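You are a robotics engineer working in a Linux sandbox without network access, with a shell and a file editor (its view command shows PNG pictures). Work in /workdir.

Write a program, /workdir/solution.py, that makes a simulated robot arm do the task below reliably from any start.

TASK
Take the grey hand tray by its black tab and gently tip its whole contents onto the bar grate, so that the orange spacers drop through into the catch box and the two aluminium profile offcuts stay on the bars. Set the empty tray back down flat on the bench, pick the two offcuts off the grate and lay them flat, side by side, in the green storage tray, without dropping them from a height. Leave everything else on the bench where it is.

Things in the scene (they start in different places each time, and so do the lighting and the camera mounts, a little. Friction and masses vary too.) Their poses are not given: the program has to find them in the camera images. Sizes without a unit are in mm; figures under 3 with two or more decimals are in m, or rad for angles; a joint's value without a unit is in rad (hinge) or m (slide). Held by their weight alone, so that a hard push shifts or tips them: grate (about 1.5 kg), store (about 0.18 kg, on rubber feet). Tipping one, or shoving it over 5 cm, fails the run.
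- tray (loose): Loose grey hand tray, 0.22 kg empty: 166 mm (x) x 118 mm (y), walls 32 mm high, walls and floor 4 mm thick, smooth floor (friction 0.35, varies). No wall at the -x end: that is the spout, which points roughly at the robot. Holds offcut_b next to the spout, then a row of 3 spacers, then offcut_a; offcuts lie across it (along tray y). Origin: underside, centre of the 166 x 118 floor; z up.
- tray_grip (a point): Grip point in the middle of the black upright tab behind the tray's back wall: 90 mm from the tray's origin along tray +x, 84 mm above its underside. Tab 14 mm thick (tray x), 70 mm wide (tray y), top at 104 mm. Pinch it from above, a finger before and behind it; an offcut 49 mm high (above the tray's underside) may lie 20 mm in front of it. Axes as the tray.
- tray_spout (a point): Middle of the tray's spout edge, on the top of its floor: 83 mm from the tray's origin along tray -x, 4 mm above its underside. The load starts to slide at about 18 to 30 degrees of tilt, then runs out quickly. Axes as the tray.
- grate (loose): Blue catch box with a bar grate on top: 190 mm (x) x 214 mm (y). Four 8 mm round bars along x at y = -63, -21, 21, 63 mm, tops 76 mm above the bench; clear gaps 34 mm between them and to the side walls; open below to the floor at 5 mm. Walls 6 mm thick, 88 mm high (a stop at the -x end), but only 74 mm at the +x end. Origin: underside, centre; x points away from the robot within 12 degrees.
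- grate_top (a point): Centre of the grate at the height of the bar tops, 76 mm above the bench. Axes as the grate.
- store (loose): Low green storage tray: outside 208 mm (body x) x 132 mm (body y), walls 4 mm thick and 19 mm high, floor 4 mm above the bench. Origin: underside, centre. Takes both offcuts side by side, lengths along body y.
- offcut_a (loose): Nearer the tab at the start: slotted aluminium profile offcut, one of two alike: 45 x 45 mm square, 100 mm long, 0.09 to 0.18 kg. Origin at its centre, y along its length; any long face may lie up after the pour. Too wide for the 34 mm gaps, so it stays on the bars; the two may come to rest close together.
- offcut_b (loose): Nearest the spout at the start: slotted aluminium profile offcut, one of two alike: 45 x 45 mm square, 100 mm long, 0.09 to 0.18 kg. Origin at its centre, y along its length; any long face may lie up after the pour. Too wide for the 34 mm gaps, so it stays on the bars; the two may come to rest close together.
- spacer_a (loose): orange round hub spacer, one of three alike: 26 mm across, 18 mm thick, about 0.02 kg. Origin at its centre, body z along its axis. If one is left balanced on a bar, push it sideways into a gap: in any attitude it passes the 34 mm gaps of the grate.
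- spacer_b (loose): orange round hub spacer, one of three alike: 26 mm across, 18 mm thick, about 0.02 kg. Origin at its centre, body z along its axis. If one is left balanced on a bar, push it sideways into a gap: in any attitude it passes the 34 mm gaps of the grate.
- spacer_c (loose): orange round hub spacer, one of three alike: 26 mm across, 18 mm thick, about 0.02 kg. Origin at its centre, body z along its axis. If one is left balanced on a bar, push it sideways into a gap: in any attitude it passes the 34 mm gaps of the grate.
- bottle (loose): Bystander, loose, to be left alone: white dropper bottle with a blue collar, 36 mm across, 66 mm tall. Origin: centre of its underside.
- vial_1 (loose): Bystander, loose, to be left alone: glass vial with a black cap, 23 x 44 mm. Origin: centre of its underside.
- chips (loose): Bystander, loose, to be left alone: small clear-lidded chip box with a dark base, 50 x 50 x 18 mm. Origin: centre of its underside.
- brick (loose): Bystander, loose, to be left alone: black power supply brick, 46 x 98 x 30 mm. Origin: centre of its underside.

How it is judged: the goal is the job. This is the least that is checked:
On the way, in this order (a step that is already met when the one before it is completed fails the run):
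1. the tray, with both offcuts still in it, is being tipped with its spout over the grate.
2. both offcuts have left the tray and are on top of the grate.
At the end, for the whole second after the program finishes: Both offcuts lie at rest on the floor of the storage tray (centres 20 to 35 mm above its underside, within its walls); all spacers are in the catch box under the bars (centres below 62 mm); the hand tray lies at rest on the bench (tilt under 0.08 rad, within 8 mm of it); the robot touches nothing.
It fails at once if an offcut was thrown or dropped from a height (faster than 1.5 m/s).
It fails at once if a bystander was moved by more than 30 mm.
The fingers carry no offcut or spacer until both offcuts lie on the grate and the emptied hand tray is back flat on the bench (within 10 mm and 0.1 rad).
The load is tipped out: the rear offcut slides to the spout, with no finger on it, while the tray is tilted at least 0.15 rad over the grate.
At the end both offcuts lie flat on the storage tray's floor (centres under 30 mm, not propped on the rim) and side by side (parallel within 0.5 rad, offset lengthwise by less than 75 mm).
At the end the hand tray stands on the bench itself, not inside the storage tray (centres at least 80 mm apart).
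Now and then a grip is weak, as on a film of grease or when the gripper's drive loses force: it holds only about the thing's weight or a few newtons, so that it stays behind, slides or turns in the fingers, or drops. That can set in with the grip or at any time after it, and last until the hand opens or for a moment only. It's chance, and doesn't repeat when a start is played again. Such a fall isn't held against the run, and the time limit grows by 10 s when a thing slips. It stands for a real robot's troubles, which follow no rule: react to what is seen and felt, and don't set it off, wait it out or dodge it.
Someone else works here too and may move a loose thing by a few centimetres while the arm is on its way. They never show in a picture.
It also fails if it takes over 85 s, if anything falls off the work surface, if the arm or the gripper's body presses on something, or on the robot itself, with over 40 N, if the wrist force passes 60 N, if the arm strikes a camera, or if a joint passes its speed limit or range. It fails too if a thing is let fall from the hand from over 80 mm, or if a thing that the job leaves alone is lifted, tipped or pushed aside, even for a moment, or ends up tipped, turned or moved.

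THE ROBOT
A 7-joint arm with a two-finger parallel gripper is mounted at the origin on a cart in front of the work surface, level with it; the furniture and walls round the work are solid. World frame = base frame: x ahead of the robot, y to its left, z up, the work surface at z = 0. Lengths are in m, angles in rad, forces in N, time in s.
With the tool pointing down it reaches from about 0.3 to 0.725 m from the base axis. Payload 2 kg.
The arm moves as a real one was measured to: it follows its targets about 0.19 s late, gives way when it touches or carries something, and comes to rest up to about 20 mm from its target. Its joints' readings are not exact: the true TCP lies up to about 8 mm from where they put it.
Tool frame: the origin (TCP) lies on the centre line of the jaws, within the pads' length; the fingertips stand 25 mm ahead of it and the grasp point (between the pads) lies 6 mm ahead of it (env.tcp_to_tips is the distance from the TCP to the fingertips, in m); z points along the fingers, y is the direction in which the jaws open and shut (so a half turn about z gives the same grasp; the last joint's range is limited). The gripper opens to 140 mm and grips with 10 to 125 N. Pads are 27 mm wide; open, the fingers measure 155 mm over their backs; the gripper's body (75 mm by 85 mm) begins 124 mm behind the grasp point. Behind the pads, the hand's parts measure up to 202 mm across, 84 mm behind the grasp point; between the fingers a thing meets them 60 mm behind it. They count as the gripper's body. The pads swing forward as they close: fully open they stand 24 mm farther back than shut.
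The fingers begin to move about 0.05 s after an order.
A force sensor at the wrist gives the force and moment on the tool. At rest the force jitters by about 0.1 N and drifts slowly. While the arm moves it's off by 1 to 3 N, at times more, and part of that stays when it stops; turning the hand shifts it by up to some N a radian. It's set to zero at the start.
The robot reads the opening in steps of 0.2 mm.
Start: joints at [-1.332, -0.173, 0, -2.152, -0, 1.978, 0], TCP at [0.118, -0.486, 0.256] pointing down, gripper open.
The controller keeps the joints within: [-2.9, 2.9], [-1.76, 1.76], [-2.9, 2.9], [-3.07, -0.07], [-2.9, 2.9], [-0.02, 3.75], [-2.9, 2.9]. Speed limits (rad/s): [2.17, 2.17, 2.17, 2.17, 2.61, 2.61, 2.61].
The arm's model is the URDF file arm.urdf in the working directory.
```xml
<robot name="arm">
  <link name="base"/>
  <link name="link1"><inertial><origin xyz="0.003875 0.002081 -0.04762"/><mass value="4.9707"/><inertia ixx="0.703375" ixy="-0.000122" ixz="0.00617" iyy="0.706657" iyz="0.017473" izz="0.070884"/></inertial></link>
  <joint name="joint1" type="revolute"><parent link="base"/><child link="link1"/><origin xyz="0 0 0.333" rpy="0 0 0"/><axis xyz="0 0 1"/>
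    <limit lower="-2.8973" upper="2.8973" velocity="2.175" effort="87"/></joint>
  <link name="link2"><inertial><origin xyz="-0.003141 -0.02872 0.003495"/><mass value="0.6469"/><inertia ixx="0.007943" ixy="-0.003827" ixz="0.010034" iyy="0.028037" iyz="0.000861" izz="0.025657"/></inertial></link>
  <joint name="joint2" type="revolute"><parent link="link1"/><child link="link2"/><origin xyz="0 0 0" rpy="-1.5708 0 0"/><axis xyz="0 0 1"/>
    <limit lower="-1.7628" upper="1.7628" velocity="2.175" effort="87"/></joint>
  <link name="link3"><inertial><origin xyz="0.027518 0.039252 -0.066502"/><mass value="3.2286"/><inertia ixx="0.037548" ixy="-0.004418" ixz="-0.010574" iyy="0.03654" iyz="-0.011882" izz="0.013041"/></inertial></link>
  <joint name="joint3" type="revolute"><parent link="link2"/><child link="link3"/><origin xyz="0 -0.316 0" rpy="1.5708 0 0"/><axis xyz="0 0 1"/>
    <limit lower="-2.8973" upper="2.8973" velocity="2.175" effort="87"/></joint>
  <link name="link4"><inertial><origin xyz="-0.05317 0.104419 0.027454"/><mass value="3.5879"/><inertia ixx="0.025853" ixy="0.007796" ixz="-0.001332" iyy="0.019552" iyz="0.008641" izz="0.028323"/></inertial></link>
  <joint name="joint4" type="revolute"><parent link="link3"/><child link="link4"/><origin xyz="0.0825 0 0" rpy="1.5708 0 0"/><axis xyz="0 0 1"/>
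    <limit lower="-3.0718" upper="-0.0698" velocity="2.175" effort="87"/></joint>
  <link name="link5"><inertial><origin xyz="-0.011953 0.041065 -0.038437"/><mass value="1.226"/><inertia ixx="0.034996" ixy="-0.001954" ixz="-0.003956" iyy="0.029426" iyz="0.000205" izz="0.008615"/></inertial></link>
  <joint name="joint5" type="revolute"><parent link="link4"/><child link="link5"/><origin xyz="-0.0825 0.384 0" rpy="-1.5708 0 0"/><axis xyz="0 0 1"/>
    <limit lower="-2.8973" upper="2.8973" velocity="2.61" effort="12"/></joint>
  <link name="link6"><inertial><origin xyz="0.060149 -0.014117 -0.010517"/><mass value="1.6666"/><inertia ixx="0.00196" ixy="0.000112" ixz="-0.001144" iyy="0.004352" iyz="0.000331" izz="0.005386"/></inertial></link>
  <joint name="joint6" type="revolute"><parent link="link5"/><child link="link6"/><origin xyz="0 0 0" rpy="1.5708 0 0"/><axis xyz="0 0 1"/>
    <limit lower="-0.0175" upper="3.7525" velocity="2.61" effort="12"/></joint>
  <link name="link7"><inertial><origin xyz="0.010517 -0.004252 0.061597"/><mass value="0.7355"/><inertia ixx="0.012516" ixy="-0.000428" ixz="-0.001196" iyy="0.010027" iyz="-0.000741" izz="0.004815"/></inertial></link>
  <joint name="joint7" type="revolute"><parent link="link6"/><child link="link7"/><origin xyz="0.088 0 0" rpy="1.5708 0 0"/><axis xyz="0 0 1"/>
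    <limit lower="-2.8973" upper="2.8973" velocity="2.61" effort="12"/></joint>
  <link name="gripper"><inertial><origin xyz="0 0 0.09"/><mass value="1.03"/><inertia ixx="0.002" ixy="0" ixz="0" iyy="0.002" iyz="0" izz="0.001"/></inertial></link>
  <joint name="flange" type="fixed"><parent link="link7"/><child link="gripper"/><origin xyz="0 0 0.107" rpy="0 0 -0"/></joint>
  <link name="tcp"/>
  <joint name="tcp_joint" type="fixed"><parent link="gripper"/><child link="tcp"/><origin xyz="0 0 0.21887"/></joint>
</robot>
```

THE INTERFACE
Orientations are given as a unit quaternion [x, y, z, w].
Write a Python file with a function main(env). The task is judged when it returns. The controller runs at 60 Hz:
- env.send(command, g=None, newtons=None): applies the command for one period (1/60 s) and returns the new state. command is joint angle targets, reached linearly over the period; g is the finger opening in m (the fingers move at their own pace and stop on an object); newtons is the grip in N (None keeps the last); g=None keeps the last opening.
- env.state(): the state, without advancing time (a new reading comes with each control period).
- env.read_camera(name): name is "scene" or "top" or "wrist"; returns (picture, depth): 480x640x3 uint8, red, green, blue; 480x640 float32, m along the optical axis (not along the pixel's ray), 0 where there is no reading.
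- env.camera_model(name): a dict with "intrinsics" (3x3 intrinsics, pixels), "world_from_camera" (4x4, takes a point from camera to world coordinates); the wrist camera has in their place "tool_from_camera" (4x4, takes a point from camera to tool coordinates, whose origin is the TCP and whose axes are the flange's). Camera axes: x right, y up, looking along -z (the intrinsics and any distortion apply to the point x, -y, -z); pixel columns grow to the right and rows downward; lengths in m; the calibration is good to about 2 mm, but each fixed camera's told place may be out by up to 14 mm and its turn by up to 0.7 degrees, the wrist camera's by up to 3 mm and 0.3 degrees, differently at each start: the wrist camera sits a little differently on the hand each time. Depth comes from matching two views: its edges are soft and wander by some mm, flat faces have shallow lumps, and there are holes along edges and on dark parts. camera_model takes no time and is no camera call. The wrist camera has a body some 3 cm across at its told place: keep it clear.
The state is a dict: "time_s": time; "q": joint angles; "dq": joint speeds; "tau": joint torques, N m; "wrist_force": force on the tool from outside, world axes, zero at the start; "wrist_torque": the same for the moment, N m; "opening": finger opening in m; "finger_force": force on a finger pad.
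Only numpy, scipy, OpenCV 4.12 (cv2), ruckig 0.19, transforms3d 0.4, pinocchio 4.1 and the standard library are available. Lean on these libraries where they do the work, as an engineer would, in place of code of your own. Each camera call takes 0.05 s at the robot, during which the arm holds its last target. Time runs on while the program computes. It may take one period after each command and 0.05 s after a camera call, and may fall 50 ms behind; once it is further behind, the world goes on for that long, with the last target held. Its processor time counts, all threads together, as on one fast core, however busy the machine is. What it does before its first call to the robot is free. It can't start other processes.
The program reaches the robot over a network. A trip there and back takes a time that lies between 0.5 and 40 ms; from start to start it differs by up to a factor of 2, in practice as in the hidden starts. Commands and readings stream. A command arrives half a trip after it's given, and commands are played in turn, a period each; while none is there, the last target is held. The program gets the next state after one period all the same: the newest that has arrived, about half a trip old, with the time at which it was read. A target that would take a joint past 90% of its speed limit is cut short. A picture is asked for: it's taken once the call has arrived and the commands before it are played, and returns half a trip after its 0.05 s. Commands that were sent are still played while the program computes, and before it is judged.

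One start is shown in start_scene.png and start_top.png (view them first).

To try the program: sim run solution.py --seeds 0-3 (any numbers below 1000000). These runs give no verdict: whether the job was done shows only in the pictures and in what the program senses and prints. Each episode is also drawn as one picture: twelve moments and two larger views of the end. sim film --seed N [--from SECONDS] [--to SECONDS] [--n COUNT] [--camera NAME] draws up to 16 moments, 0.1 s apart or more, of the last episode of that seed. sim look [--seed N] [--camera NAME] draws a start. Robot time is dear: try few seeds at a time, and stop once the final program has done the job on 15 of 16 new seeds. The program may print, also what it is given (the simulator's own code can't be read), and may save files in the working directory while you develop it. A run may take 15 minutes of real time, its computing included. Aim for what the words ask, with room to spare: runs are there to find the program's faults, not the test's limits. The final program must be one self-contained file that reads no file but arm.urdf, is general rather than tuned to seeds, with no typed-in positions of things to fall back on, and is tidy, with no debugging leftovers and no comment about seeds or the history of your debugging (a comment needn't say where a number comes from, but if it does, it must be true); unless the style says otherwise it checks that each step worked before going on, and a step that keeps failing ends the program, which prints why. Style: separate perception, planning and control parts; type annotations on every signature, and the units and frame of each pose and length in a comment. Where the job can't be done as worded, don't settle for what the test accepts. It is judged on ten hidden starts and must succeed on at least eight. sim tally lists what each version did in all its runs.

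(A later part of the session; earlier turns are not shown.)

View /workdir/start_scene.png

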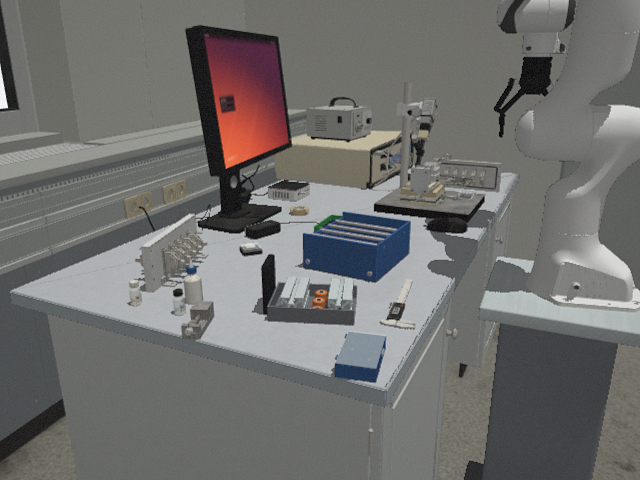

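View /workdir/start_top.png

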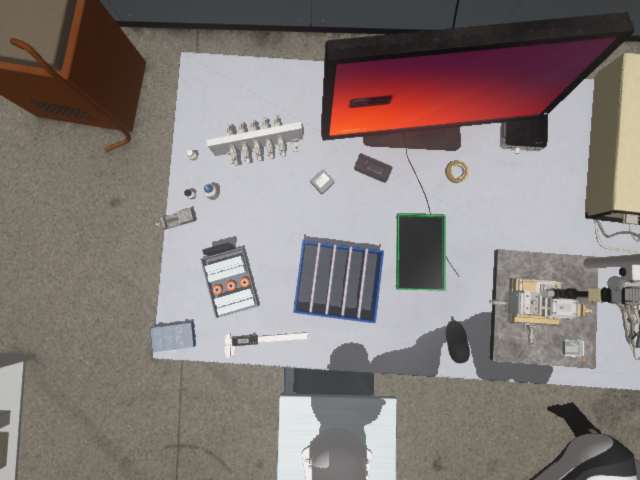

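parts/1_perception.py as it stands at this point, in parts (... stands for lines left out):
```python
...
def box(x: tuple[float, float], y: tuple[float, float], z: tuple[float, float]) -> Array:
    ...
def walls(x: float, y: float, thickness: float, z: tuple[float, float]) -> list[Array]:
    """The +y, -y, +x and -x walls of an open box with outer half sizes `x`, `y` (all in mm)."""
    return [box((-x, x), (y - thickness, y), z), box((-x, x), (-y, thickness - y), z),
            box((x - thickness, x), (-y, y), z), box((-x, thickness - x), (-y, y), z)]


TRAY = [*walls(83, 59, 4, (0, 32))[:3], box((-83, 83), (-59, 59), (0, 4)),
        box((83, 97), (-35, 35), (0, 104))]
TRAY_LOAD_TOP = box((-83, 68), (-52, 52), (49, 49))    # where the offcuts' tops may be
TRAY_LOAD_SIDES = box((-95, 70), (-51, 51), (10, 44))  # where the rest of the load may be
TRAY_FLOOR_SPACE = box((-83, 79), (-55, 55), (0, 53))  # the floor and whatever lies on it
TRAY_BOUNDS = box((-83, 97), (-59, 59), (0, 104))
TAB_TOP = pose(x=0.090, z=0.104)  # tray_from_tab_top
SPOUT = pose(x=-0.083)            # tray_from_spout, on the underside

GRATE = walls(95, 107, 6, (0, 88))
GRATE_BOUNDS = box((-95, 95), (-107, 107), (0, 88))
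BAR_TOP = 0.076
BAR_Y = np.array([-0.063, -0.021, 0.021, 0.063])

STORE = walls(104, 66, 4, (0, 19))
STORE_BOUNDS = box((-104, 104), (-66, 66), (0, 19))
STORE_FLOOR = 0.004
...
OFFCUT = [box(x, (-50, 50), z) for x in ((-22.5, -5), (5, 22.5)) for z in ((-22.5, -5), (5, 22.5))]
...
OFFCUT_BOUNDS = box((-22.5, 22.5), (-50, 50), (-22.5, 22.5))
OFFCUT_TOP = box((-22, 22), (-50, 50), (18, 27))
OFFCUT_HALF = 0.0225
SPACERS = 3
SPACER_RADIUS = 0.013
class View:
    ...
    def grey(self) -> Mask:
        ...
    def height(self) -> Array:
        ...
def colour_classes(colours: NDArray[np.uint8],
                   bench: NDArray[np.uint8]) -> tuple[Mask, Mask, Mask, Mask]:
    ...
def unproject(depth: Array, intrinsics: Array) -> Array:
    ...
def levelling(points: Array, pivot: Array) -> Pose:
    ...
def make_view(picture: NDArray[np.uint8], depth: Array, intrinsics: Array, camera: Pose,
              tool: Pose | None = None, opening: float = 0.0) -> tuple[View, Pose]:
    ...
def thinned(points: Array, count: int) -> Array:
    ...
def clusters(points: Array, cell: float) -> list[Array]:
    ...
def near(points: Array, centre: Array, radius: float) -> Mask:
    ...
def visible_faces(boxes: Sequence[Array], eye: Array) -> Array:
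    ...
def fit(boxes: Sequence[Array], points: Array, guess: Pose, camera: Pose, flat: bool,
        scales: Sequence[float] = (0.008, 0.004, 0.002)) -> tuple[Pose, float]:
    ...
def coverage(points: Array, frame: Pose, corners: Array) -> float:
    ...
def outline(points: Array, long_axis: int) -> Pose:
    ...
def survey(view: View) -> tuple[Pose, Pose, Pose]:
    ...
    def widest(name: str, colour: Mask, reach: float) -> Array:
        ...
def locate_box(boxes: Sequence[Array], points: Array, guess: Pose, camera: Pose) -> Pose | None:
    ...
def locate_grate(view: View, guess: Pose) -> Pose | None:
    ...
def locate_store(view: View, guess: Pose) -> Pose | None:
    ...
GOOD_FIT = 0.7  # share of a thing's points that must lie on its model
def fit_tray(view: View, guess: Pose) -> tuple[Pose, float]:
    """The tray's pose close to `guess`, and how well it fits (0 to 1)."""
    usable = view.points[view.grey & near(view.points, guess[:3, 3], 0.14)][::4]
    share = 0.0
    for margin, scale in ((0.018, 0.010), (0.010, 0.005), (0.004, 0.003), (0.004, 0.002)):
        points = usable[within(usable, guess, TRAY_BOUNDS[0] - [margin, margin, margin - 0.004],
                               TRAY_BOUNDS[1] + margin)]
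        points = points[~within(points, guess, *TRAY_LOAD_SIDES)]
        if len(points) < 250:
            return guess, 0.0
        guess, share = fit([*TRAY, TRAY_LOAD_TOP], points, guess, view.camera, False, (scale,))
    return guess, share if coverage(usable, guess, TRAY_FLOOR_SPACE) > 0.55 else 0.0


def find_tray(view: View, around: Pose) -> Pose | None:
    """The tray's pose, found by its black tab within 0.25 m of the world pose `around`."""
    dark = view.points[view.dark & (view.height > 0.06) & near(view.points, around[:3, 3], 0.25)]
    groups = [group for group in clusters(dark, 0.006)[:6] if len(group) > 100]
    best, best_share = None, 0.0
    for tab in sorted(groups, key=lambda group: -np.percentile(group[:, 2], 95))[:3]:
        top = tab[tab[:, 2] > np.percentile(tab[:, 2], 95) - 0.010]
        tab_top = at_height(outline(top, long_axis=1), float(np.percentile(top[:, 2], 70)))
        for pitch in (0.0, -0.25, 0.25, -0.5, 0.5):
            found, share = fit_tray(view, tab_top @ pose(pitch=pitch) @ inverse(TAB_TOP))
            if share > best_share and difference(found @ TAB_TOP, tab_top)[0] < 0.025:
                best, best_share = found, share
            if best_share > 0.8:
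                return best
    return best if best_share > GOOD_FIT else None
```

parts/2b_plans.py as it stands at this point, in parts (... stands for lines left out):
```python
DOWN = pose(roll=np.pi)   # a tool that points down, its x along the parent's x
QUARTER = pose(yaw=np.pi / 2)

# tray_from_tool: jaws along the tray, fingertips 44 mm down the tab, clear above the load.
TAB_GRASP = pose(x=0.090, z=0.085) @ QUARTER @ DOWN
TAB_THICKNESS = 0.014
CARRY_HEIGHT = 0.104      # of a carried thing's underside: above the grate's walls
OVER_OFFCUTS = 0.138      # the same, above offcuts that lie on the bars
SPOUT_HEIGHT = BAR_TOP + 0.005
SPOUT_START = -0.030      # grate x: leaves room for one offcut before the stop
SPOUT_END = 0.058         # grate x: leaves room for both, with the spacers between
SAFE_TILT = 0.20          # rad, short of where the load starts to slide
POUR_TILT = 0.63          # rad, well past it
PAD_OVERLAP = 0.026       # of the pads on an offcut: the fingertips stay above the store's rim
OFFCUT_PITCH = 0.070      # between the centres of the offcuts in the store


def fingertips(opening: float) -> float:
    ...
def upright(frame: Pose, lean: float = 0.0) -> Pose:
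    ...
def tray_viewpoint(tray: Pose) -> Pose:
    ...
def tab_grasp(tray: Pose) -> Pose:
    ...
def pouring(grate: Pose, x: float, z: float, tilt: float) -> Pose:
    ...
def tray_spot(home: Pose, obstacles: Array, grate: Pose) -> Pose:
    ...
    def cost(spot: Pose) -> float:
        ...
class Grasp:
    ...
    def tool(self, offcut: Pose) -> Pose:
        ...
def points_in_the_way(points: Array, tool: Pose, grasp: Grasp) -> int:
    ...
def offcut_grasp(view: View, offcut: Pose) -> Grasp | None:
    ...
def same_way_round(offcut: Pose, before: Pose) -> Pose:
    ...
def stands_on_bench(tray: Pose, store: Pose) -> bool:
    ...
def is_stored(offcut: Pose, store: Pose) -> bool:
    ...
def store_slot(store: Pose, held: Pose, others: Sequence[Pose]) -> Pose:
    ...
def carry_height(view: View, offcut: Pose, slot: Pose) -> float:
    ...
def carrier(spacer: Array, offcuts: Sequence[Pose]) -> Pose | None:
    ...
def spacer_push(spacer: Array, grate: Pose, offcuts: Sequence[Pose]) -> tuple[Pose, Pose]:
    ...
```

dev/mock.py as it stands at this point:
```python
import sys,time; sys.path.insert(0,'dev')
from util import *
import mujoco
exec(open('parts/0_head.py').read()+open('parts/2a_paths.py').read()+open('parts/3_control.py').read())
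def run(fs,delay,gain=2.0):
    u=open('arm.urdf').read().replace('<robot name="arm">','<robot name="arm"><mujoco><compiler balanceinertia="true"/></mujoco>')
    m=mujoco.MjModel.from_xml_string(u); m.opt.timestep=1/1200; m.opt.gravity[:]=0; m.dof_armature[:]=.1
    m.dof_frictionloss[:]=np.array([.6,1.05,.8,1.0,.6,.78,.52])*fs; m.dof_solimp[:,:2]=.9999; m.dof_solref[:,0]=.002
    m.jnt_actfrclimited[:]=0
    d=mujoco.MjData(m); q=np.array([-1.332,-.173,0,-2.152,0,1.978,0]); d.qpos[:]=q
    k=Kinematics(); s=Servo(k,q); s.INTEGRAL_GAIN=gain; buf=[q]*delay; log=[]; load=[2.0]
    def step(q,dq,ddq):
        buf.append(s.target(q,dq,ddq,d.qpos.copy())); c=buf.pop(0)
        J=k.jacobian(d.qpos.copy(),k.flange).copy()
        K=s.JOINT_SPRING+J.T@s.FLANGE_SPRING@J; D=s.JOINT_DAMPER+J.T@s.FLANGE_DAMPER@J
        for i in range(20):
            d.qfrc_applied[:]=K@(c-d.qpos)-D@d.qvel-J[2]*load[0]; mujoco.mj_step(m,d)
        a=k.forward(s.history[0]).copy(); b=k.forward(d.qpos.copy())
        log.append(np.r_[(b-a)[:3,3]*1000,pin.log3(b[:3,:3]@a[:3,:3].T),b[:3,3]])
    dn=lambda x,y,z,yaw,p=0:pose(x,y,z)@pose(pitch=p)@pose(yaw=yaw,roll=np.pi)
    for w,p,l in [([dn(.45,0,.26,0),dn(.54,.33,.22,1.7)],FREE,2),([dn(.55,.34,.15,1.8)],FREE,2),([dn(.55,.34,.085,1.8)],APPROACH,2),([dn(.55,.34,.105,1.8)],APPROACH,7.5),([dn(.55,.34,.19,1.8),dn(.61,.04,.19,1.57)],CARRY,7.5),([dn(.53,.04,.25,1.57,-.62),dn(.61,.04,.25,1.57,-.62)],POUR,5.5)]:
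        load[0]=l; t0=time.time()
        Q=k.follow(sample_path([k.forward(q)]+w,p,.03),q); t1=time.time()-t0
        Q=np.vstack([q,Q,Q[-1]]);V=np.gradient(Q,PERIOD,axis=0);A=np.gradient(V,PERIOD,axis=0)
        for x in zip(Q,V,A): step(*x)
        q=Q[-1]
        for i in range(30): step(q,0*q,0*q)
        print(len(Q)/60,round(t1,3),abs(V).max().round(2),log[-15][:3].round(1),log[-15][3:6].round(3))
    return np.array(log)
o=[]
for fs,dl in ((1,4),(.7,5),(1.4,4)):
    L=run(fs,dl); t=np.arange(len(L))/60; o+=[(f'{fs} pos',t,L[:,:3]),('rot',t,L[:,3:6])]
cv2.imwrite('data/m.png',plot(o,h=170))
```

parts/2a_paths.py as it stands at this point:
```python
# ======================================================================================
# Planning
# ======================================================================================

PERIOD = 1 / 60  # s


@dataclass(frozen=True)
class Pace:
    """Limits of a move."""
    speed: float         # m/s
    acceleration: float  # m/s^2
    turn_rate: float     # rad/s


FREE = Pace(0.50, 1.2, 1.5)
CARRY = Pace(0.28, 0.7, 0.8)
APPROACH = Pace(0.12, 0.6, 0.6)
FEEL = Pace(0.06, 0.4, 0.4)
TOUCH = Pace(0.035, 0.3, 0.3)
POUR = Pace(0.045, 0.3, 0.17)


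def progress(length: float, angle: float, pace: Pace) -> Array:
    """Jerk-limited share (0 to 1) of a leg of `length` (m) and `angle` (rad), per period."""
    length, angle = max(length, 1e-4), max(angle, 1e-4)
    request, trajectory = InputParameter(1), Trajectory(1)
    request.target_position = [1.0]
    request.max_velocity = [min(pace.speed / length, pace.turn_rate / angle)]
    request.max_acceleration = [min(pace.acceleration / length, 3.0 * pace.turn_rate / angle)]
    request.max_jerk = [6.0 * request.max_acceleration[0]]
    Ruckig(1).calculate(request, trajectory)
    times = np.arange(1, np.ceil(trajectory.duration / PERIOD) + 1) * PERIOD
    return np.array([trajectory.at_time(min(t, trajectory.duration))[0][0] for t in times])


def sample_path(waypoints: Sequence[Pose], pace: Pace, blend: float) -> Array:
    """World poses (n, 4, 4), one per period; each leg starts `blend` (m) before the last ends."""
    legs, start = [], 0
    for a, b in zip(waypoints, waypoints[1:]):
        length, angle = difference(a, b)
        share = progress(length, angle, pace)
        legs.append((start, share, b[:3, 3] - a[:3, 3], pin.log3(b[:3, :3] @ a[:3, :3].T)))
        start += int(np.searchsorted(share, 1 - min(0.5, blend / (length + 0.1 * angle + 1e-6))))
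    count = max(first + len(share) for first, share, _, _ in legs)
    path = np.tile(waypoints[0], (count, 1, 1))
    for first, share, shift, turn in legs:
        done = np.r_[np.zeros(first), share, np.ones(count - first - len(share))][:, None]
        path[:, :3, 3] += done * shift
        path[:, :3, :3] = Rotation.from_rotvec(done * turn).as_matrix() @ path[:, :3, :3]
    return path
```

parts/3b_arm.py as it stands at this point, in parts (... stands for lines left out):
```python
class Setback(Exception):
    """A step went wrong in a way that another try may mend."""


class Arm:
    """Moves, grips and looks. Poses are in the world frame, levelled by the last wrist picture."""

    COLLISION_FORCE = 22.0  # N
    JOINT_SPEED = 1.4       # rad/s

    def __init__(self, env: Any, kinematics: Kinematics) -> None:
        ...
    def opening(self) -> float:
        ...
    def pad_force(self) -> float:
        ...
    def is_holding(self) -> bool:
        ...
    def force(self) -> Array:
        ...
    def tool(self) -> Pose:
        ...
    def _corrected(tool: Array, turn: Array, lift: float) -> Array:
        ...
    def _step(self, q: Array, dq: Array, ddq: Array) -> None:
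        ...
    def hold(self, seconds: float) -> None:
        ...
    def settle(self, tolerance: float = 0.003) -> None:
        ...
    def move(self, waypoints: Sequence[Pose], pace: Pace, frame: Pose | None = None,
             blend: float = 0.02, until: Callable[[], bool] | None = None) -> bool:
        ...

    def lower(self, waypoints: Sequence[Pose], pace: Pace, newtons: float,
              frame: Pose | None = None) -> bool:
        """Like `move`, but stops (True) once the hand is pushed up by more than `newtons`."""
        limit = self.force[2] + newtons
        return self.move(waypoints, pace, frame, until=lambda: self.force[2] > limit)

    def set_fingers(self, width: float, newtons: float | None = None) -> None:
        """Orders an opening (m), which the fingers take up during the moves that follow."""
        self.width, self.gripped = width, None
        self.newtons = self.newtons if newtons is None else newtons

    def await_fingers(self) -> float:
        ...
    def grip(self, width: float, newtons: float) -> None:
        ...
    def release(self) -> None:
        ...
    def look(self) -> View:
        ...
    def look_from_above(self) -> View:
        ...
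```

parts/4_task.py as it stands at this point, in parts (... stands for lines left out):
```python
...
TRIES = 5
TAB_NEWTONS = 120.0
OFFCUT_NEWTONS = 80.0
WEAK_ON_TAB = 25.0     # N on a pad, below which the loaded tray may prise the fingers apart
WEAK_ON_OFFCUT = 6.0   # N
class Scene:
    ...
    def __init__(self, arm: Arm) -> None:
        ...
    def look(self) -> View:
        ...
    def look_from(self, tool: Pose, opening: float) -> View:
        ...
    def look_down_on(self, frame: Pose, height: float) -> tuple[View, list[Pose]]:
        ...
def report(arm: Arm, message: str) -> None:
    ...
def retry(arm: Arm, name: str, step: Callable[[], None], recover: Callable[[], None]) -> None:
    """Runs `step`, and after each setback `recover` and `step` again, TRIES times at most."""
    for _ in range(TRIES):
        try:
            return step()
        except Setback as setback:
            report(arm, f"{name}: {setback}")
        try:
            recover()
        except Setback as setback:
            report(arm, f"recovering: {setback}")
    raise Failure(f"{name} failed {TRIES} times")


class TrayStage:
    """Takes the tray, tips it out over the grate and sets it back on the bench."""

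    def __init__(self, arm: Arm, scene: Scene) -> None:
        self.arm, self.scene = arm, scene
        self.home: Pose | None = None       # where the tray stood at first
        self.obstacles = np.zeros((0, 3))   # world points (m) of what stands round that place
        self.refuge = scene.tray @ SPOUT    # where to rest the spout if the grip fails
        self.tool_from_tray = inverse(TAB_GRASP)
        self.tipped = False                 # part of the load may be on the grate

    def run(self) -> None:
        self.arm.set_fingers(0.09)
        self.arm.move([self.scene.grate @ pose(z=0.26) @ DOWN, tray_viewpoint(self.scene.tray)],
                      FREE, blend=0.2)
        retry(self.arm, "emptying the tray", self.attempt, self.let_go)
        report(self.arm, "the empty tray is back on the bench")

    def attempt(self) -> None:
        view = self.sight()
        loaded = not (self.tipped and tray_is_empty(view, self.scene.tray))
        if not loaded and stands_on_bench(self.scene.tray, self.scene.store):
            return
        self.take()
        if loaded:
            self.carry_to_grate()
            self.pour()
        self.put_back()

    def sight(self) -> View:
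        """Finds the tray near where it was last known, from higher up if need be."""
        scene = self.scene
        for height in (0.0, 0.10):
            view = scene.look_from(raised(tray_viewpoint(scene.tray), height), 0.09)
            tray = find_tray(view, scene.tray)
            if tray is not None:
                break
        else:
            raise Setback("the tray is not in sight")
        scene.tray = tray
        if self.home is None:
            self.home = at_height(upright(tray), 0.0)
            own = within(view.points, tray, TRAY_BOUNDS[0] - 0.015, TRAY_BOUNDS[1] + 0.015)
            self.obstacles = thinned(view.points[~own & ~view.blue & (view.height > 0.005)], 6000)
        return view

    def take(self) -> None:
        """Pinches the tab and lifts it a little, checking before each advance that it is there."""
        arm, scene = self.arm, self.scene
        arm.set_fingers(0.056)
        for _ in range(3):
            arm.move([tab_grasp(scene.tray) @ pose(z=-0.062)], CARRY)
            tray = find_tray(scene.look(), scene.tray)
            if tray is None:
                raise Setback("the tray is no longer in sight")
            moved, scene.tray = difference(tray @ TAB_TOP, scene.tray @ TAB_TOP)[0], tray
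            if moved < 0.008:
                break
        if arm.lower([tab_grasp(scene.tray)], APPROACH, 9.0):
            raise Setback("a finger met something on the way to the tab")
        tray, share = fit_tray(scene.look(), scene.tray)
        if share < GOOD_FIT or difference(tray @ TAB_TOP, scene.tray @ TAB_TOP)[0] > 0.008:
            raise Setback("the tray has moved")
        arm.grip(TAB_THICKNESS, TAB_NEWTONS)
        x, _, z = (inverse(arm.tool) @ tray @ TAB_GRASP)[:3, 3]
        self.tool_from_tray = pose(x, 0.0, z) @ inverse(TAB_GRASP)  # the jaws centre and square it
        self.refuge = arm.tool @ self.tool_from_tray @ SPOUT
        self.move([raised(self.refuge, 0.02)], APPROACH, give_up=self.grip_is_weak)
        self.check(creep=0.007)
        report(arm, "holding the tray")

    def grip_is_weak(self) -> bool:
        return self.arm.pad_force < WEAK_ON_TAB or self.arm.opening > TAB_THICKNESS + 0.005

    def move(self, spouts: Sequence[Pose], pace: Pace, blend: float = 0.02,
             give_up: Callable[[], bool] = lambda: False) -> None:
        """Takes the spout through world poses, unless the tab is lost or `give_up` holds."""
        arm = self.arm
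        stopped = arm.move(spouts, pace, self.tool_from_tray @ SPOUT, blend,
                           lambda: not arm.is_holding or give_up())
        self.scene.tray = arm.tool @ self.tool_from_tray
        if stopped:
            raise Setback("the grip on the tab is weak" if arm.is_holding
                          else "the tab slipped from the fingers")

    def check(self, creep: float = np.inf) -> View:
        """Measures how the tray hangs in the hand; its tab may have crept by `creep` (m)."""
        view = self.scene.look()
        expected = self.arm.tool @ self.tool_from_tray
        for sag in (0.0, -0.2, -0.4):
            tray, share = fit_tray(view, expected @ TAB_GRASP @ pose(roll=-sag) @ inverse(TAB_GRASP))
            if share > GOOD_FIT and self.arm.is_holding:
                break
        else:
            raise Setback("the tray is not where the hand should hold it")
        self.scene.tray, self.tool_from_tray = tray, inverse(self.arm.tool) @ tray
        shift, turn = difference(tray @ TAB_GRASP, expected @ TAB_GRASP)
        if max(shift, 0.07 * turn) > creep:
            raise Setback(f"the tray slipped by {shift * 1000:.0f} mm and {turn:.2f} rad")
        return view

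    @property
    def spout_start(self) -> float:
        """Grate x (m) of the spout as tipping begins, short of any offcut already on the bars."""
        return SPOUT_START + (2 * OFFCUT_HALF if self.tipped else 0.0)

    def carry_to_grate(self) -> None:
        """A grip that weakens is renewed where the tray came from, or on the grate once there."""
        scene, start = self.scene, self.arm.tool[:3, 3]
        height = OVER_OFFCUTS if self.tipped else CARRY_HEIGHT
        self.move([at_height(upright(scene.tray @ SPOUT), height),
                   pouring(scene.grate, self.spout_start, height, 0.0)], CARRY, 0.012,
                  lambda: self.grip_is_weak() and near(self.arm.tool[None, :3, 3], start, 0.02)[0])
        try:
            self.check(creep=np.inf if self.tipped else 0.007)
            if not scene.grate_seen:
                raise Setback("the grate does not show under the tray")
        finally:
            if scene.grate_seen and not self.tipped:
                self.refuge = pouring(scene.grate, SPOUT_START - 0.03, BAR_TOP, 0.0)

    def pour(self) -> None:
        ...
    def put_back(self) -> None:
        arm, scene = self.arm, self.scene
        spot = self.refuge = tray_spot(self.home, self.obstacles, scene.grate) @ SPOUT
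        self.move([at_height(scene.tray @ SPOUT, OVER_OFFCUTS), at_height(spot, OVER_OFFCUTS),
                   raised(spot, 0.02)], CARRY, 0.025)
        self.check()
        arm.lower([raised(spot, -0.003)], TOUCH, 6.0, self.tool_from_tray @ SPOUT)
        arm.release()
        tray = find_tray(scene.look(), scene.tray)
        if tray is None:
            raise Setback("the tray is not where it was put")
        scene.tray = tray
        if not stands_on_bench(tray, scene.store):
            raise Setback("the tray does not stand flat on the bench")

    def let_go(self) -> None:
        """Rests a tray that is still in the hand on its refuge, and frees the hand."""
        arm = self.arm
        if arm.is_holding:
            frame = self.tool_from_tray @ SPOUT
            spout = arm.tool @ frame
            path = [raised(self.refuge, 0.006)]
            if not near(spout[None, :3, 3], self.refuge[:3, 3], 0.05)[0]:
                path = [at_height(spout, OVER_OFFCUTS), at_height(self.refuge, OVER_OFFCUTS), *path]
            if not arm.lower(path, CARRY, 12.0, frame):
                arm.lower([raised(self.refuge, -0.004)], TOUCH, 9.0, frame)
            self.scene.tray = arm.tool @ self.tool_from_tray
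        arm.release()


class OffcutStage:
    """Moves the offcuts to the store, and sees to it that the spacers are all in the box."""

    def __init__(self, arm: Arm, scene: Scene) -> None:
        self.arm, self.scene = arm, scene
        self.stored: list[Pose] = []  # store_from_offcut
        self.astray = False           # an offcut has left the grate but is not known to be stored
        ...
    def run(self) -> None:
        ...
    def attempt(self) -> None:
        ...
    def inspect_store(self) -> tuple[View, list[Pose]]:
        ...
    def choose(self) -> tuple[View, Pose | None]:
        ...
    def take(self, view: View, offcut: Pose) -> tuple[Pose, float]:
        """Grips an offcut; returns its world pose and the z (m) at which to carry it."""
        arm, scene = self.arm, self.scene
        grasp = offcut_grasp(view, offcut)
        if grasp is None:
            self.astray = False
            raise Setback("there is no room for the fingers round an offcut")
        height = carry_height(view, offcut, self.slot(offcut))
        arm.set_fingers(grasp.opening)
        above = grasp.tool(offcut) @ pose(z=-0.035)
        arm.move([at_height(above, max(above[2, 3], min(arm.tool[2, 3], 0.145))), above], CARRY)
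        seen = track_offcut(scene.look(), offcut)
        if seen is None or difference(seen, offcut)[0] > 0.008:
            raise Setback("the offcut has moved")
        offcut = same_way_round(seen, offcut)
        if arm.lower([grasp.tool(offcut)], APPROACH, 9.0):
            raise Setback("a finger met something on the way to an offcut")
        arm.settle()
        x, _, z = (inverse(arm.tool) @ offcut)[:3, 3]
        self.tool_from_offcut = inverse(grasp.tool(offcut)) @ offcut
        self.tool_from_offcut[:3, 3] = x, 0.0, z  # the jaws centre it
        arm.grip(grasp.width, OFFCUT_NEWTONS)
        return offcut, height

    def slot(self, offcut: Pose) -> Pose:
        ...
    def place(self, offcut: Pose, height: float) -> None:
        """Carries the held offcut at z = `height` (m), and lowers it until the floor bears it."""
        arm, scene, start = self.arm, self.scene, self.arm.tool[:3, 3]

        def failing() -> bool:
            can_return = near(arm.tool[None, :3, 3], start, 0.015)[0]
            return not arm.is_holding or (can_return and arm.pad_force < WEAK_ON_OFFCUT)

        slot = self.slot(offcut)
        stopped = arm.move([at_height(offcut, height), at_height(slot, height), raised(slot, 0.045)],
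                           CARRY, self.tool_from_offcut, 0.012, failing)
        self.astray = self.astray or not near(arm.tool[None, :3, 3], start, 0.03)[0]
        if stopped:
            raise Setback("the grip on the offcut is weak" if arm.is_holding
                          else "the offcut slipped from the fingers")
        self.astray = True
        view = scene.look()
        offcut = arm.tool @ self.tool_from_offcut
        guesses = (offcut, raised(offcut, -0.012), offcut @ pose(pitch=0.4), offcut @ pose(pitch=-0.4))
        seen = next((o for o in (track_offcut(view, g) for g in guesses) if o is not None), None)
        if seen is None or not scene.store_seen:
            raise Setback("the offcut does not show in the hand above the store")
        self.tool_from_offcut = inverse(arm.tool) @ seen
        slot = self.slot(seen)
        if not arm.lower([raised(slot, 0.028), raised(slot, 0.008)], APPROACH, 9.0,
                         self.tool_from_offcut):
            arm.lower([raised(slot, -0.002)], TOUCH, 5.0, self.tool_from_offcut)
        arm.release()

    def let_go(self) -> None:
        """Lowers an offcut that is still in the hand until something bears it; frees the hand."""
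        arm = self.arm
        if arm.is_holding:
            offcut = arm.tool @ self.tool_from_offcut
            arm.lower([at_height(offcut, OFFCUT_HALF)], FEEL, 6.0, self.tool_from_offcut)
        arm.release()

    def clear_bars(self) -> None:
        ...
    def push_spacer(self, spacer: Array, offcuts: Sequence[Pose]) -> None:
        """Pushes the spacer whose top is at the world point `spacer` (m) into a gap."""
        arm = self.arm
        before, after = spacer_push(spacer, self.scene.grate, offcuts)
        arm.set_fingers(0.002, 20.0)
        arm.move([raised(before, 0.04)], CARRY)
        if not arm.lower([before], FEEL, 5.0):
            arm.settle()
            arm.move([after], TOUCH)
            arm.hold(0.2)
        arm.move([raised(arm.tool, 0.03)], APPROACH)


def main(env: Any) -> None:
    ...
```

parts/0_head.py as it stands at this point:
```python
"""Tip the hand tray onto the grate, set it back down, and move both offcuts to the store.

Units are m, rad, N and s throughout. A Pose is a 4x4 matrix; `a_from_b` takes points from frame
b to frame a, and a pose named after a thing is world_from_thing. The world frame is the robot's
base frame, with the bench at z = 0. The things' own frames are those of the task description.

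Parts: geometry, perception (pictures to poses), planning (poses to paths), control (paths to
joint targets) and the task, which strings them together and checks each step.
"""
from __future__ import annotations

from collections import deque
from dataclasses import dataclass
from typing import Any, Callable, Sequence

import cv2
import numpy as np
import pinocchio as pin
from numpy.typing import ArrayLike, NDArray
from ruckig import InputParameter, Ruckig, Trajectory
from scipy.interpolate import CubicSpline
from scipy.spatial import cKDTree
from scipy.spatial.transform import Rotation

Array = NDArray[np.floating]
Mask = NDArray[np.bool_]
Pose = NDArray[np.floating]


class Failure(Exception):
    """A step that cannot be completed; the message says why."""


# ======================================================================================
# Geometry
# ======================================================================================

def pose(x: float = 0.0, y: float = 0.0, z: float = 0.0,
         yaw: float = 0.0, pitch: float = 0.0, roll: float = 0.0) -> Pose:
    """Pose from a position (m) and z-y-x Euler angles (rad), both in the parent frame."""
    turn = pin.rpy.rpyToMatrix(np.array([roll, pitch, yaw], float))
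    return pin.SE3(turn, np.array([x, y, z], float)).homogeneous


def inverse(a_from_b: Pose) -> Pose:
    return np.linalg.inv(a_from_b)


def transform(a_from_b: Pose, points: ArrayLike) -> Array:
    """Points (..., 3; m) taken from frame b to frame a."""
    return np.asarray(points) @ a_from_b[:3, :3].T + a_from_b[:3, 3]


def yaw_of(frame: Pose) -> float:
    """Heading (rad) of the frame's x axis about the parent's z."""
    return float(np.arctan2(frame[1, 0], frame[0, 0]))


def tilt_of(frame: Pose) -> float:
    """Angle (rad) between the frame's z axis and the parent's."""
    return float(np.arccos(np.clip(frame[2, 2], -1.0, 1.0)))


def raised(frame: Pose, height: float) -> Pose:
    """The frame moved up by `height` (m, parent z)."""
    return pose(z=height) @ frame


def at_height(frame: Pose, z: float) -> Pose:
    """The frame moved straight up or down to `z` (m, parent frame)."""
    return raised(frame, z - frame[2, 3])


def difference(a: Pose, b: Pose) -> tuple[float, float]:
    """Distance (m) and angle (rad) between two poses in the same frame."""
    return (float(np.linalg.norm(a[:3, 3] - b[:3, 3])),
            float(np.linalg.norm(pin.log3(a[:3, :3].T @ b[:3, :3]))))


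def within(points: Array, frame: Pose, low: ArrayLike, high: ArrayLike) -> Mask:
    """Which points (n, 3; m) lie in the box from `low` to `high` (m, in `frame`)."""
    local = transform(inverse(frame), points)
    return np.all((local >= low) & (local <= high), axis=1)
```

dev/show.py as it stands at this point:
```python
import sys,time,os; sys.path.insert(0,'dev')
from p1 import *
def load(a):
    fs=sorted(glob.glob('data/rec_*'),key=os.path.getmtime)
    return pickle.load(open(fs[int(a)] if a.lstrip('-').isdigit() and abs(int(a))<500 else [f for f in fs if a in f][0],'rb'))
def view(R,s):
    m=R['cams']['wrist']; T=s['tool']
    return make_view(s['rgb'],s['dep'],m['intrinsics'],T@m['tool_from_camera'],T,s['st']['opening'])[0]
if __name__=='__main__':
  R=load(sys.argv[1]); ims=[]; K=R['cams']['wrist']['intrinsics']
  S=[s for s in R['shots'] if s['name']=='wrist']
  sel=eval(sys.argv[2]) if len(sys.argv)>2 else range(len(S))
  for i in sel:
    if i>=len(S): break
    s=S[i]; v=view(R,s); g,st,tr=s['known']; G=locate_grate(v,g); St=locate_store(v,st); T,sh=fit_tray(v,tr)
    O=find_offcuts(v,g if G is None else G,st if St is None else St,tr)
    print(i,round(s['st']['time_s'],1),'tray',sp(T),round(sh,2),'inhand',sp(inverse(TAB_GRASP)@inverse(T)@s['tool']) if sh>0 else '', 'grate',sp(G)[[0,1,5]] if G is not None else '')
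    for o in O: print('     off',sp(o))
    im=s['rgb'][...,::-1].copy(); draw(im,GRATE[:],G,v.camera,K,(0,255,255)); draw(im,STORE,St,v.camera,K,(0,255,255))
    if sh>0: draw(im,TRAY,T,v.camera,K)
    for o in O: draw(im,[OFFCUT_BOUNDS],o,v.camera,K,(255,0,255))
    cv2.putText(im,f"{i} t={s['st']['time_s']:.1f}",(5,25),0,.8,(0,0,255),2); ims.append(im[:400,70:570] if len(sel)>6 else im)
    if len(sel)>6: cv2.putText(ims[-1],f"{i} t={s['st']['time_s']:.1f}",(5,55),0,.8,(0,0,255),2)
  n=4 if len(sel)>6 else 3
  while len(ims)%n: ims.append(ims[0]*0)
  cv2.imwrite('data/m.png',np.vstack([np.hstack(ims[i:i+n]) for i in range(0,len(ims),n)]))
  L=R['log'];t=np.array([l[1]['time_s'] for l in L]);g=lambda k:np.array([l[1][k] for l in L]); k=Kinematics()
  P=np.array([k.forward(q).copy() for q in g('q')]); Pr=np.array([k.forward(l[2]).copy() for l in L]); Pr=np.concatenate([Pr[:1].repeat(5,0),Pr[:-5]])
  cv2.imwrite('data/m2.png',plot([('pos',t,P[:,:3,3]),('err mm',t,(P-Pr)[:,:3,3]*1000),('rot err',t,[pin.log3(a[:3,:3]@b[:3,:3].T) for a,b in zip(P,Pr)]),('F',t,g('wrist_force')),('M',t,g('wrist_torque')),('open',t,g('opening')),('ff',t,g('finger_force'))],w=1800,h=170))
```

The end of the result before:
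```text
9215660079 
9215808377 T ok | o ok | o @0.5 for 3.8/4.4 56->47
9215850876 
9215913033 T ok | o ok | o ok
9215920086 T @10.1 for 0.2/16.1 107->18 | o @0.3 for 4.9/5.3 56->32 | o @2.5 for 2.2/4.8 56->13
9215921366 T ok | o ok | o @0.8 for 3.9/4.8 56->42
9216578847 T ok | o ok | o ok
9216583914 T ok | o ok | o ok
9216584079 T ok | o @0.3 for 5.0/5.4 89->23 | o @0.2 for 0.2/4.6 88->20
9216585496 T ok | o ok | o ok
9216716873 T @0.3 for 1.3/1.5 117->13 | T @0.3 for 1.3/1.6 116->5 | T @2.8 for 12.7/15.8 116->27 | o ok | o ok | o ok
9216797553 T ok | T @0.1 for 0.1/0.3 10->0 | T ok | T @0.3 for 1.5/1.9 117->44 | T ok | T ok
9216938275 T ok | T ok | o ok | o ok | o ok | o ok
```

```bash
cd /workdir; python - <<'E'
def sub(p,a,b):
    s=open(p).read(); assert a in s,(p,a); open(p,'w').write(s.replace(a,b))
p='parts/1_perception.py'
sub(p,'''TRAY_LOAD_TOP = box((-83, 68), (-52, 52), (49, 49))    # where the offcuts' tops may be
TRAY_LOAD_SIDES = box((-95, 70), (-51, 51), (10, 44))  # where the rest of the load may be
TRAY_FLOOR_SPACE = box((-83, 79), (-55, 55), (0, 53))  # the floor and whatever lies on it
''','''TRAY_LOAD_TOP = box((-110, 68), (-55, 55), (49, 49))    # where the offcuts' tops may be
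TRAY_LOAD_SIDES = box((-110, 70), (-51, 51), (10, 44))  # where the rest of the load may be
TRAY_INSIDE = box((-83, 79), (-55, 55), (0, 53))
TRAY_LEVELS = np.array([0.004, 0.049])                  # of the floor and the offcuts' tops
''')
sub(p,'''    return guess, share if coverage(usable, guess, TRAY_FLOOR_SPACE) > 0.55 else 0.0
''','''    level = np.abs(transform(inverse(guess), usable)[:, 2:] - TRAY_LEVELS).min(axis=1) < 0.003
    return guess, share if coverage(usable[level], guess, TRAY_INSIDE) > 0.45 else 0.0
''')
sub(p,'''def find_tray(''','''def track_held_tray(view: View, tool: Pose, expected: Pose) -> Pose | None:
    """The pose of a tray pinched by `tool`; it may have slid or sagged from `expected`."""
    for slide, sag in ((0.0, 0.0), (0.015, 0.0), (0.03, 0.0), (0.0, 0.2), (0.02, 0.2), (0.02, 0.4)):
        guess = expected @ TAB_GRIP @ pose(z=-slide, pitch=-sag) @ inverse(TAB_GRIP)
        tray, share = fit_tray(view, guess)
        if share > GOOD_FIT:
            off_centre = (inverse(tool) @ tray @ TAB_GRIP)[1, 3]  # the jaws keep the tab centred
            return tool @ pose(y=-off_centre) @ inverse(tool) @ tray
    return None


def find_tray(''')
sub(p,'''TAB_TOP = pose(x=0.090, z=0.104)  # tray_from_tab_top
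SPOUT = pose(x=-0.083)            # tray''','''TAB_TOP = pose(x=0.090, z=0.104)   # tray_from_tab_top
TAB_GRIP = pose(x=0.090, z=0.084)  # tray_from_grip_point
TAB_THICKNESS = 0.014
SPOUT = pose(x=-0.083)             # tray''')
p='parts/2b_plans.py'
sub(p,'''TAB_GRASP = pose(x=0.090, z=0.085) @ QUARTER @ DOWN
TAB_THICKNESS = 0.014
''','''TAB_GRASP = TAB_GRIP @ QUARTER @ DOWN
''')
sub(p,'fingertips 44 mm down','fingertips 45 mm down')
sub(p,'''SAFE_TILT =''','''CARRY_TILT = 0.10         # rad, spout up, so that a jolt sends the load away from it
SAFE_TILT =''')
sub('parts/2a_paths.py','CARRY = Pace(0.28, 0.7, 0.8)','CARRY = Pace(0.35, 0.9, 0.9)')
p='parts/3b_arm.py'; s=open(p).read()
a=s.index('    def move('); b=s.index('    def set_fingers')
s=s[:a]+'''    def _joint_path(self, waypoints: Sequence[Pose], pace: Pace, frame: Pose, blend: float) -> Array:
        """Reference joint angles (n, 7; rad), one row per period, for `move`."""
        start = self._corrected(self.kinematics.forward(self.q), self.turn, self.lift) @ frame
        path = sample_path([start, *waypoints], pace, blend) @ inverse(frame)
        joints = self.kinematics.follow(self._corrected(path, self.turn.T, -self.lift), self.q)
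        joints = np.vstack([self.q, joints, joints[-1]])
        excess = np.abs(np.diff(joints, axis=0)).max() / PERIOD / self.JOINT_SPEED
        if excess <= 1:
            return joints
        ticks = np.linspace(0, len(joints) - 1, int(len(joints) * excess) + 1)
        return CubicSpline(np.arange(len(joints)), joints)(ticks)

    def move(self, waypoints: Sequence[Pose], pace: Pace, frame: Pose = TCP, blend: float = 0.02,
             touch: float = np.inf, until: Callable[[], bool] = lambda: False) -> bool:
        """Takes the TCP, or a `frame` it carries (tool_from_frame), through world `waypoints`.

        Stops early, and returns True, if the hand is pushed up by more than `touch` (N) or if
        `until` holds. Stops with a Setback on a collision, or if the thing gripped is lost.
        """
        joints = self._joint_path(waypoints, pace, frame, blend)
        speeds = np.gradient(joints, PERIOD, axis=0)
        integral, force = self.servo.integral, self.force
        collision = max(self.COLLISION_FORCE, np.linalg.norm(force) + 5.0)
        for q, dq, ddq in zip(joints, speeds, np.gradient(speeds, PERIOD, axis=0)):
            self._step(q, dq, ddq)
            collided = np.linalg.norm(self.force) > collision
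            touched = self.force[2] - force[2] > touch
            if collided or touched:  # stop pressing
                self.q = np.array(self.state["q"])
                self.servo.restart(self.q, integral)
            lost = self.gripped is not None and not self.is_holding
            if collided or touched or lost or until():
                self.hold(0.2)
                if self.gripped is not None and not self.is_holding:
                    raise Setback("it slipped from the fingers")
                if collided and not touched:
                    raise Setback("the hand ran into something")
                return True
        return False

'''+s[b:]
s=s.replace('''class Arm:''','''TCP = np.eye(4)  # tool_from_tcp


class Arm:''')
open(p,'w').write(s)

p='parts/4_task.py'
sub(p,"arm.lower([tab_grasp(scene.tray)], APPROACH, 9.0)","arm.move([tab_grasp(scene.tray)], APPROACH, touch=9.0)")
s=open(p).read()
a=s.index('    def move(self, spouts'); b=s.index('    @property\n    def spout_start')
s=s[:a]+'''    def move(self, spouts: Sequence[Pose], pace: Pace, blend: float = 0.02, touch: float = np.inf,
             give_up: Callable[[], bool] = lambda: False) -> bool:
        """Takes the spout through world poses; True if it met over `touch` (N) from below."""
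        try:
            stopped = self.arm.move(spouts, pace, self.tool_from_tray @ SPOUT, blend, touch, give_up)
        finally:
            self.scene.tray = self.arm.tool @ self.tool_from_tray
        if stopped and np.isinf(touch):
            raise Setback("the grip on the tab is weak")
        return stopped

    def check(self, creep: float = np.inf) -> View:
        """Measures how the tray hangs in the hand; its tab may have crept by `creep` (m)."""
        view = self.scene.look()
        expected = self.arm.tool @ self.tool_from_tray
        tray = track_held_tray(view, self.arm.tool, expected) if self.arm.is_holding else None
        if tray is None:
            raise Setback("the tray is not where the hand should hold it")
        self.scene.tray, self.tool_from_tray = tray, inverse(self.arm.tool) @ tray
        shift, turn = difference(tray @ TAB_GRIP, expected @ TAB_GRIP)
        if max(shift, 0.07 * turn) > creep:
            raise Setback(f"the tray slipped by {shift * 1000:.0f} mm and {turn:.2f} rad")
        return view

'''+s[b:]
open(p,'w').write(s)
sub(p,'''        self.move([at_height(upright(scene.tray @ SPOUT), height),
                   pouring(scene.grate, self.spout_start, height, 0.0)], CARRY, 0.012,
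                  lambda: self.grip_is_weak() and near(self.arm.tool[None, :3, 3], start, 0.02)[0])
''','''        lifted = at_height(upright(scene.tray @ TAB_GRIP), height + TAB_GRIP[2, 3])
        self.move([lifted @ pose(pitch=CARRY_TILT) @ inverse(TAB_GRIP) @ SPOUT,
                   pouring(scene.grate, self.spout_start, height, 0.0)], CARRY, 0.012,
                  give_up=lambda: self.grip_is_weak() and self.arm.strayed_from(start) < 0.015)
''')
sub(p,"scene, start = self.scene, self.arm.tool[:3, 3]","scene, start = self.scene, self.arm.tool")
sub(p,"arm.lower([raised(spot, -0.003)], TOUCH, 6.0, self.tool_from_tray @ SPOUT)","self.move([raised(spot, -0.003)], TOUCH, touch=6.0)")
s=open(p).read()
a=s.index('        arm = self.arm\n        if arm.is_holding:\n            frame'); b=s.index('class OffcutStage')
s=s[:a]+'''        try:
            if self.arm.is_holding:
                spout = self.arm.tool @ self.tool_from_tray @ SPOUT
                if ground_distance(spout, self.refuge) > 0.06:
                    self.move([at_height(spout, OVER_OFFCUTS), at_height(self.refuge, OVER_OFFCUTS)],
                              CARRY)
                if not self.move([raised(self.refuge, 0.006)], APPROACH, touch=10.0):
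                    self.move([raised(self.refuge, -0.004)], TOUCH, touch=9.0)
        finally:
            self.arm.release()


'''+s[b:]
a=s.index('        arm, scene, start = self.arm, self.scene, self.arm.tool[:3, 3]'); b=s.index('        view = scene.look()\n        offcut = arm.tool')
s=s[:a]+'''        arm, scene, start = self.arm, self.scene, self.arm.tool

        def can_regrip() -> bool:
            return arm.pad_force < WEAK_ON_OFFCUT and ground_distance(arm.tool, start) < 0.01

        slot = self.slot(offcut)
        try:
            if arm.move([at_height(offcut, height), at_height(slot, height), raised(slot, 0.045)],
                        CARRY, self.tool_from_offcut, 0.012, until=can_regrip):
                raise Setback("the grip on the offcut is weak")
        finally:
            self.astray = self.astray or ground_distance(arm.tool, start) > 0.05
'''+s[b:]
s=s.replace("self.arm.strayed_from(start) < 0.015","ground_distance(self.arm.tool, start) < 0.015")
s=s.replace('''                  give_up=lambda: self.grip_is_weak() and ground''','''                  give_up=lambda: self.grip_is_weak()
                  and ground''')
open(p,'w').write(s)
sub(p,"arm.lower([grasp.tool(offcut)], APPROACH, 9.0)","arm.move([grasp.tool(offcut)], APPROACH, touch=9.0)")
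sub(p,'''        if not arm.lower([raised(slot, 0.028), raised(slot, 0.008)], APPROACH, 9.0,
                         self.tool_from_offcut):
            arm.lower([raised(slot, -0.002)], TOUCH, 5.0, self.tool_from_offcut)
''','''        if not arm.move([raised(slot, 0.028), raised(slot, 0.008)], APPROACH, self.tool_from_offcut,
                        touch=9.0):
            arm.move([raised(slot, -0.002)], TOUCH, self.tool_from_offcut, touch=5.0)
''')
sub(p,'''        if arm.is_holding:
            offcut = arm.tool @ self.tool_from_offcut
            arm.lower([at_height(offcut, OFFCUT_HALF)], FEEL, 6.0, self.tool_from_offcut)
        arm.release()
''','''        try:
            if arm.is_holding:
                offcut = arm.tool @ self.tool_from_offcut
                arm.move([at_height(offcut, OFFCUT_HALF)], FEEL, self.tool_from_offcut, touch=6.0)
        finally:
            arm.release()
''')
sub(p,"arm.lower([before], FEEL, 5.0)","arm.move([before], FEEL, touch=5.0)")
sub('parts/0_head.py','''def within(''','''def ground_distance(a: Pose, b: Pose) -> float:
    """Distance (m) between two world poses, seen from above."""
    return float(np.linalg.norm(a[:2, 3] - b[:2, 3]))


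def within(''')
sub('dev/rec_tail.py',"    fn=","    for s in R['shots']: s['dep']=cv2.imencode('.png',(s['dep'].clip(0,6)*1e4).astype(np.uint16),[16,1])[1]; s['rgb']=cv2.imencode('.jpg',s['rgb'],[1,98,cv2.IMWRITE_JPEG_SAMPLING_FACTOR,0x111111])[1]\n    fn=")
sub('dev/show.py',"    return pickle.load(open(fs[int(a)] if a.lstrip('-').isdigit() and abs(int(a))<500 else [f for f in fs if a in f][0],'rb'))","""    R=pickle.load(open(fs[int(a)] if a.lstrip('-').isdigit() and abs(int(a))<500 else [f for f in fs if a in f][0],'rb'))
    for s in R['shots']:
        if s['dep'].ndim==1: s['dep']=cv2.imdecode(s['dep'],-1).astype(np.float32)/1e4; s['rgb']=cv2.imdecode(s['rgb'],1)
    return R""")
E
rm data/rec_9217065006.pkl data/rec_9215641140.pkl; cat > dev/t4.py <<'E'
import sys; sys.path.insert(0,'dev')
from show import *
def cov(v,T):
    u=v.points[v.grey&near(v.points,T[:3,3],.14)][::4]; l=np.abs(transform(inverse(T),u)[:,2:]-TRAY_LEVELS).min(1)<.003
    return round(coverage(u[l],T,TRAY_INSIDE),2)
for f in sorted(glob.glob('data/rec_*'))[1:]:
  R=load(f); print(f); o=[]
  for s in R['shots'][1:]:
    v=view(R,s); g,st,tr=s['known']; op=s['st']['opening']
    if op<.02:
      T=track_held_tray(v,s['tool'],tr)
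      if T is None: o.append('%.0f NONE'%s['st']['time_s']); continue
      e=[]
      for d in (.01,.02,.03,.04):
        X=track_held_tray(v,s['tool'],raised(T,d)); e.append(None if X is None else int(1000*difference(X,T)[0]))
      o.append('%.0f H %.2f d%d %s'%(s['st']['time_s'],cov(v,T),1000*difference(T@TAB_GRIP,tr@TAB_GRIP)[0],e if e!=[0]*4 else ''))
    elif op<.095:
      T=find_tray(v,tr); o.append('%.0f F %s'%(s['st']['time_s'],None if T is None else cov(v,T)))
  print('  ',' | '.join(o))
E
python dev/t4.py
```

```text
data/rec_9215808377.pkl
   4 F 0.85 | 5 F 0.75 | 6 F 0.73 | 8 H 0.71 d14 [0, 0, 0, 45] | 11 H 0.73 d5 [0, 0, 0, 45] | 12 H 0.73 d1 [0, 0, 0, 44] | 18 H 0.88 d2  | 22 H 0.89 d2  | 24 F 0.96
data/rec_9215850876.pkl
   4 F 0.9 | 5 F 0.89
data/rec_9215913033.pkl
   4 F 0.9 | 5 F 0.78 | 6 F 0.74 | 7 H 0.72 d14 [0, 0, 0, 45] | 10 H 0.70 d3 [0, 0, 0, 45] | 12 H 0.72 d2 [0, 0, 0, 45] | 18 H 0.89 d2  | 21 H 0.89 d1  | 23 F 0.93
data/rec_9215920086.pkl
   4 F 0.82 | 5 F 0.8 | 6 F 0.74 | 8 H 0.74 d13 [0, 0, 0, 45] | 11 H 0.75 d7 [0, 0, 0, 45] | 12 H 0.74 d0 [0, 0, 0, 45] | 18 H 0.90 d3  | 21 H 0.90 d4 [0, 0, 0, 1] | 24 F 0.95
data/rec_9215921366.pkl
   4 F 0.89 | 5 F 0.77 | 6 F 0.7 | 8 H 0.73 d14 [0, 0, 0, 44] | 11 H 0.73 d7 [0, 0, 0, 44] | 12 H 0.71 d2 [0, 0, 4, 45] | 18 H 0.87 d2  | 21 H 0.87 d2  | 24 F 0.93
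data/rec_9216578847.pkl
   4 F 0.92 | 5 F 0.82 | 6 F 0.73 | 8 H 0.71 d16 [0, 0, 0, 45] | 10 H 0.71 d5 [0, 0, 1, 45] | 12 H 0.71 d1 [0, 0, 0, 45] | 18 H 0.88 d4  | 21 H 0.88 d2  | 24 F 0.94
data/rec_9216583914.pkl
   4 F 0.84 | 5 F 0.8 | 6 F 0.7 | 8 H 0.71 d14 [0, 0, 1, 45] | 11 H 0.70 d5 [0, 0, 0, 45] | 12 H 0.69 d1 [0, 0, 0, 45] | 18 H 0.86 d3  | 21 H 0.87 d4  | 24 F 0.93
data/rec_9216584079.pkl
   4 F 0.92 | 5 F 0.8 | 6 F 0.74 | 7 H 0.74 d13 [0, 0, 0, 45] | 10 H 0.76 d5 [0, 0, 0, 45] | 12 H 0.76 d2 [0, 0, 2, 45] | 17 H 0.90 d3  | 20 H 0.90 d2  | 23 F 0.95
data/rec_9216585496.pkl
   4 F 0.88 | 5 F 0.79 | 6 F 0.73 | 8 H 0.73 d14 [0, 0, 0, 45] | 11 H 0.74 d7 [0, 0, 4, 45] | 12 H 0.72 d2 [0, 0, 0, 45] | 18 H 0.90 d1  | 21 H 0.90 d1  | 24 F 0.95
data/rec_9216716873.pkl
   4 F 0.91 | 5 F 0.84 | 6 F 0.74 | 10 F 0.83 | 11 F 0.85 | 12 F 0.75 | 16 F 0.89 | 17 F 0.85 | 18 F 0.76 | 20 H 0.74 d15 [0, 0, 0, 45] | 22 H 0.75 d10 [0, 0, 0, 45] | 24 H 0.74 d1 [0, 0, 6, 45] | 30 H 0.89 d4  | 33 H 0.89 d2  | 35 F 0.96
data/rec_9216797553.pkl
   4 F 0.88 | 5 F 0.78 | 6 F 0.71 | 7 H 0.70 d13 [0, 0, 0, 45] | 11 F 0.88 | 12 F 0.81 | 13 F 0.76 | 15 H 0.69 d14 [0, 0, 0, 44] | 18 F 0.89 | 20 F 0.81 | 21 F 0.74 | 22 H 0.72 d10 [0, 0, 0, 45] | 25 F 0.86 | 26 F 0.8 | 27 F 0.75 | 29 H 0.69 d14 [0, 0, 0, 45] | 33 F 0.88 | 34 F 0.81 | 35 F 0.73 | 37 H 0.69 d14 [0, 0, 0, 45]
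data/rec_9216938275.pkl
   4 F 0.88 | 5 F 0.81 | 6 F 0.72 | 8 H 0.72 d15 [0, 0, 1, 45] | 11 H 0.72 d4 [0, 0, 7, 45] | 13 H 0.72 d3 [0, 0, 4, 45] | 18 F 0.98 | 19 F 0.94 | 20 F 0.89 | 22 H 0.89 d10  | 23 H 0.89 d8  | 25 H 0.90 d4 [0, 0, 14, 0] | 29 H 0.88 d4  | 33 H 0.90 d4  | 35 F 0.96 | 50 NONE
```

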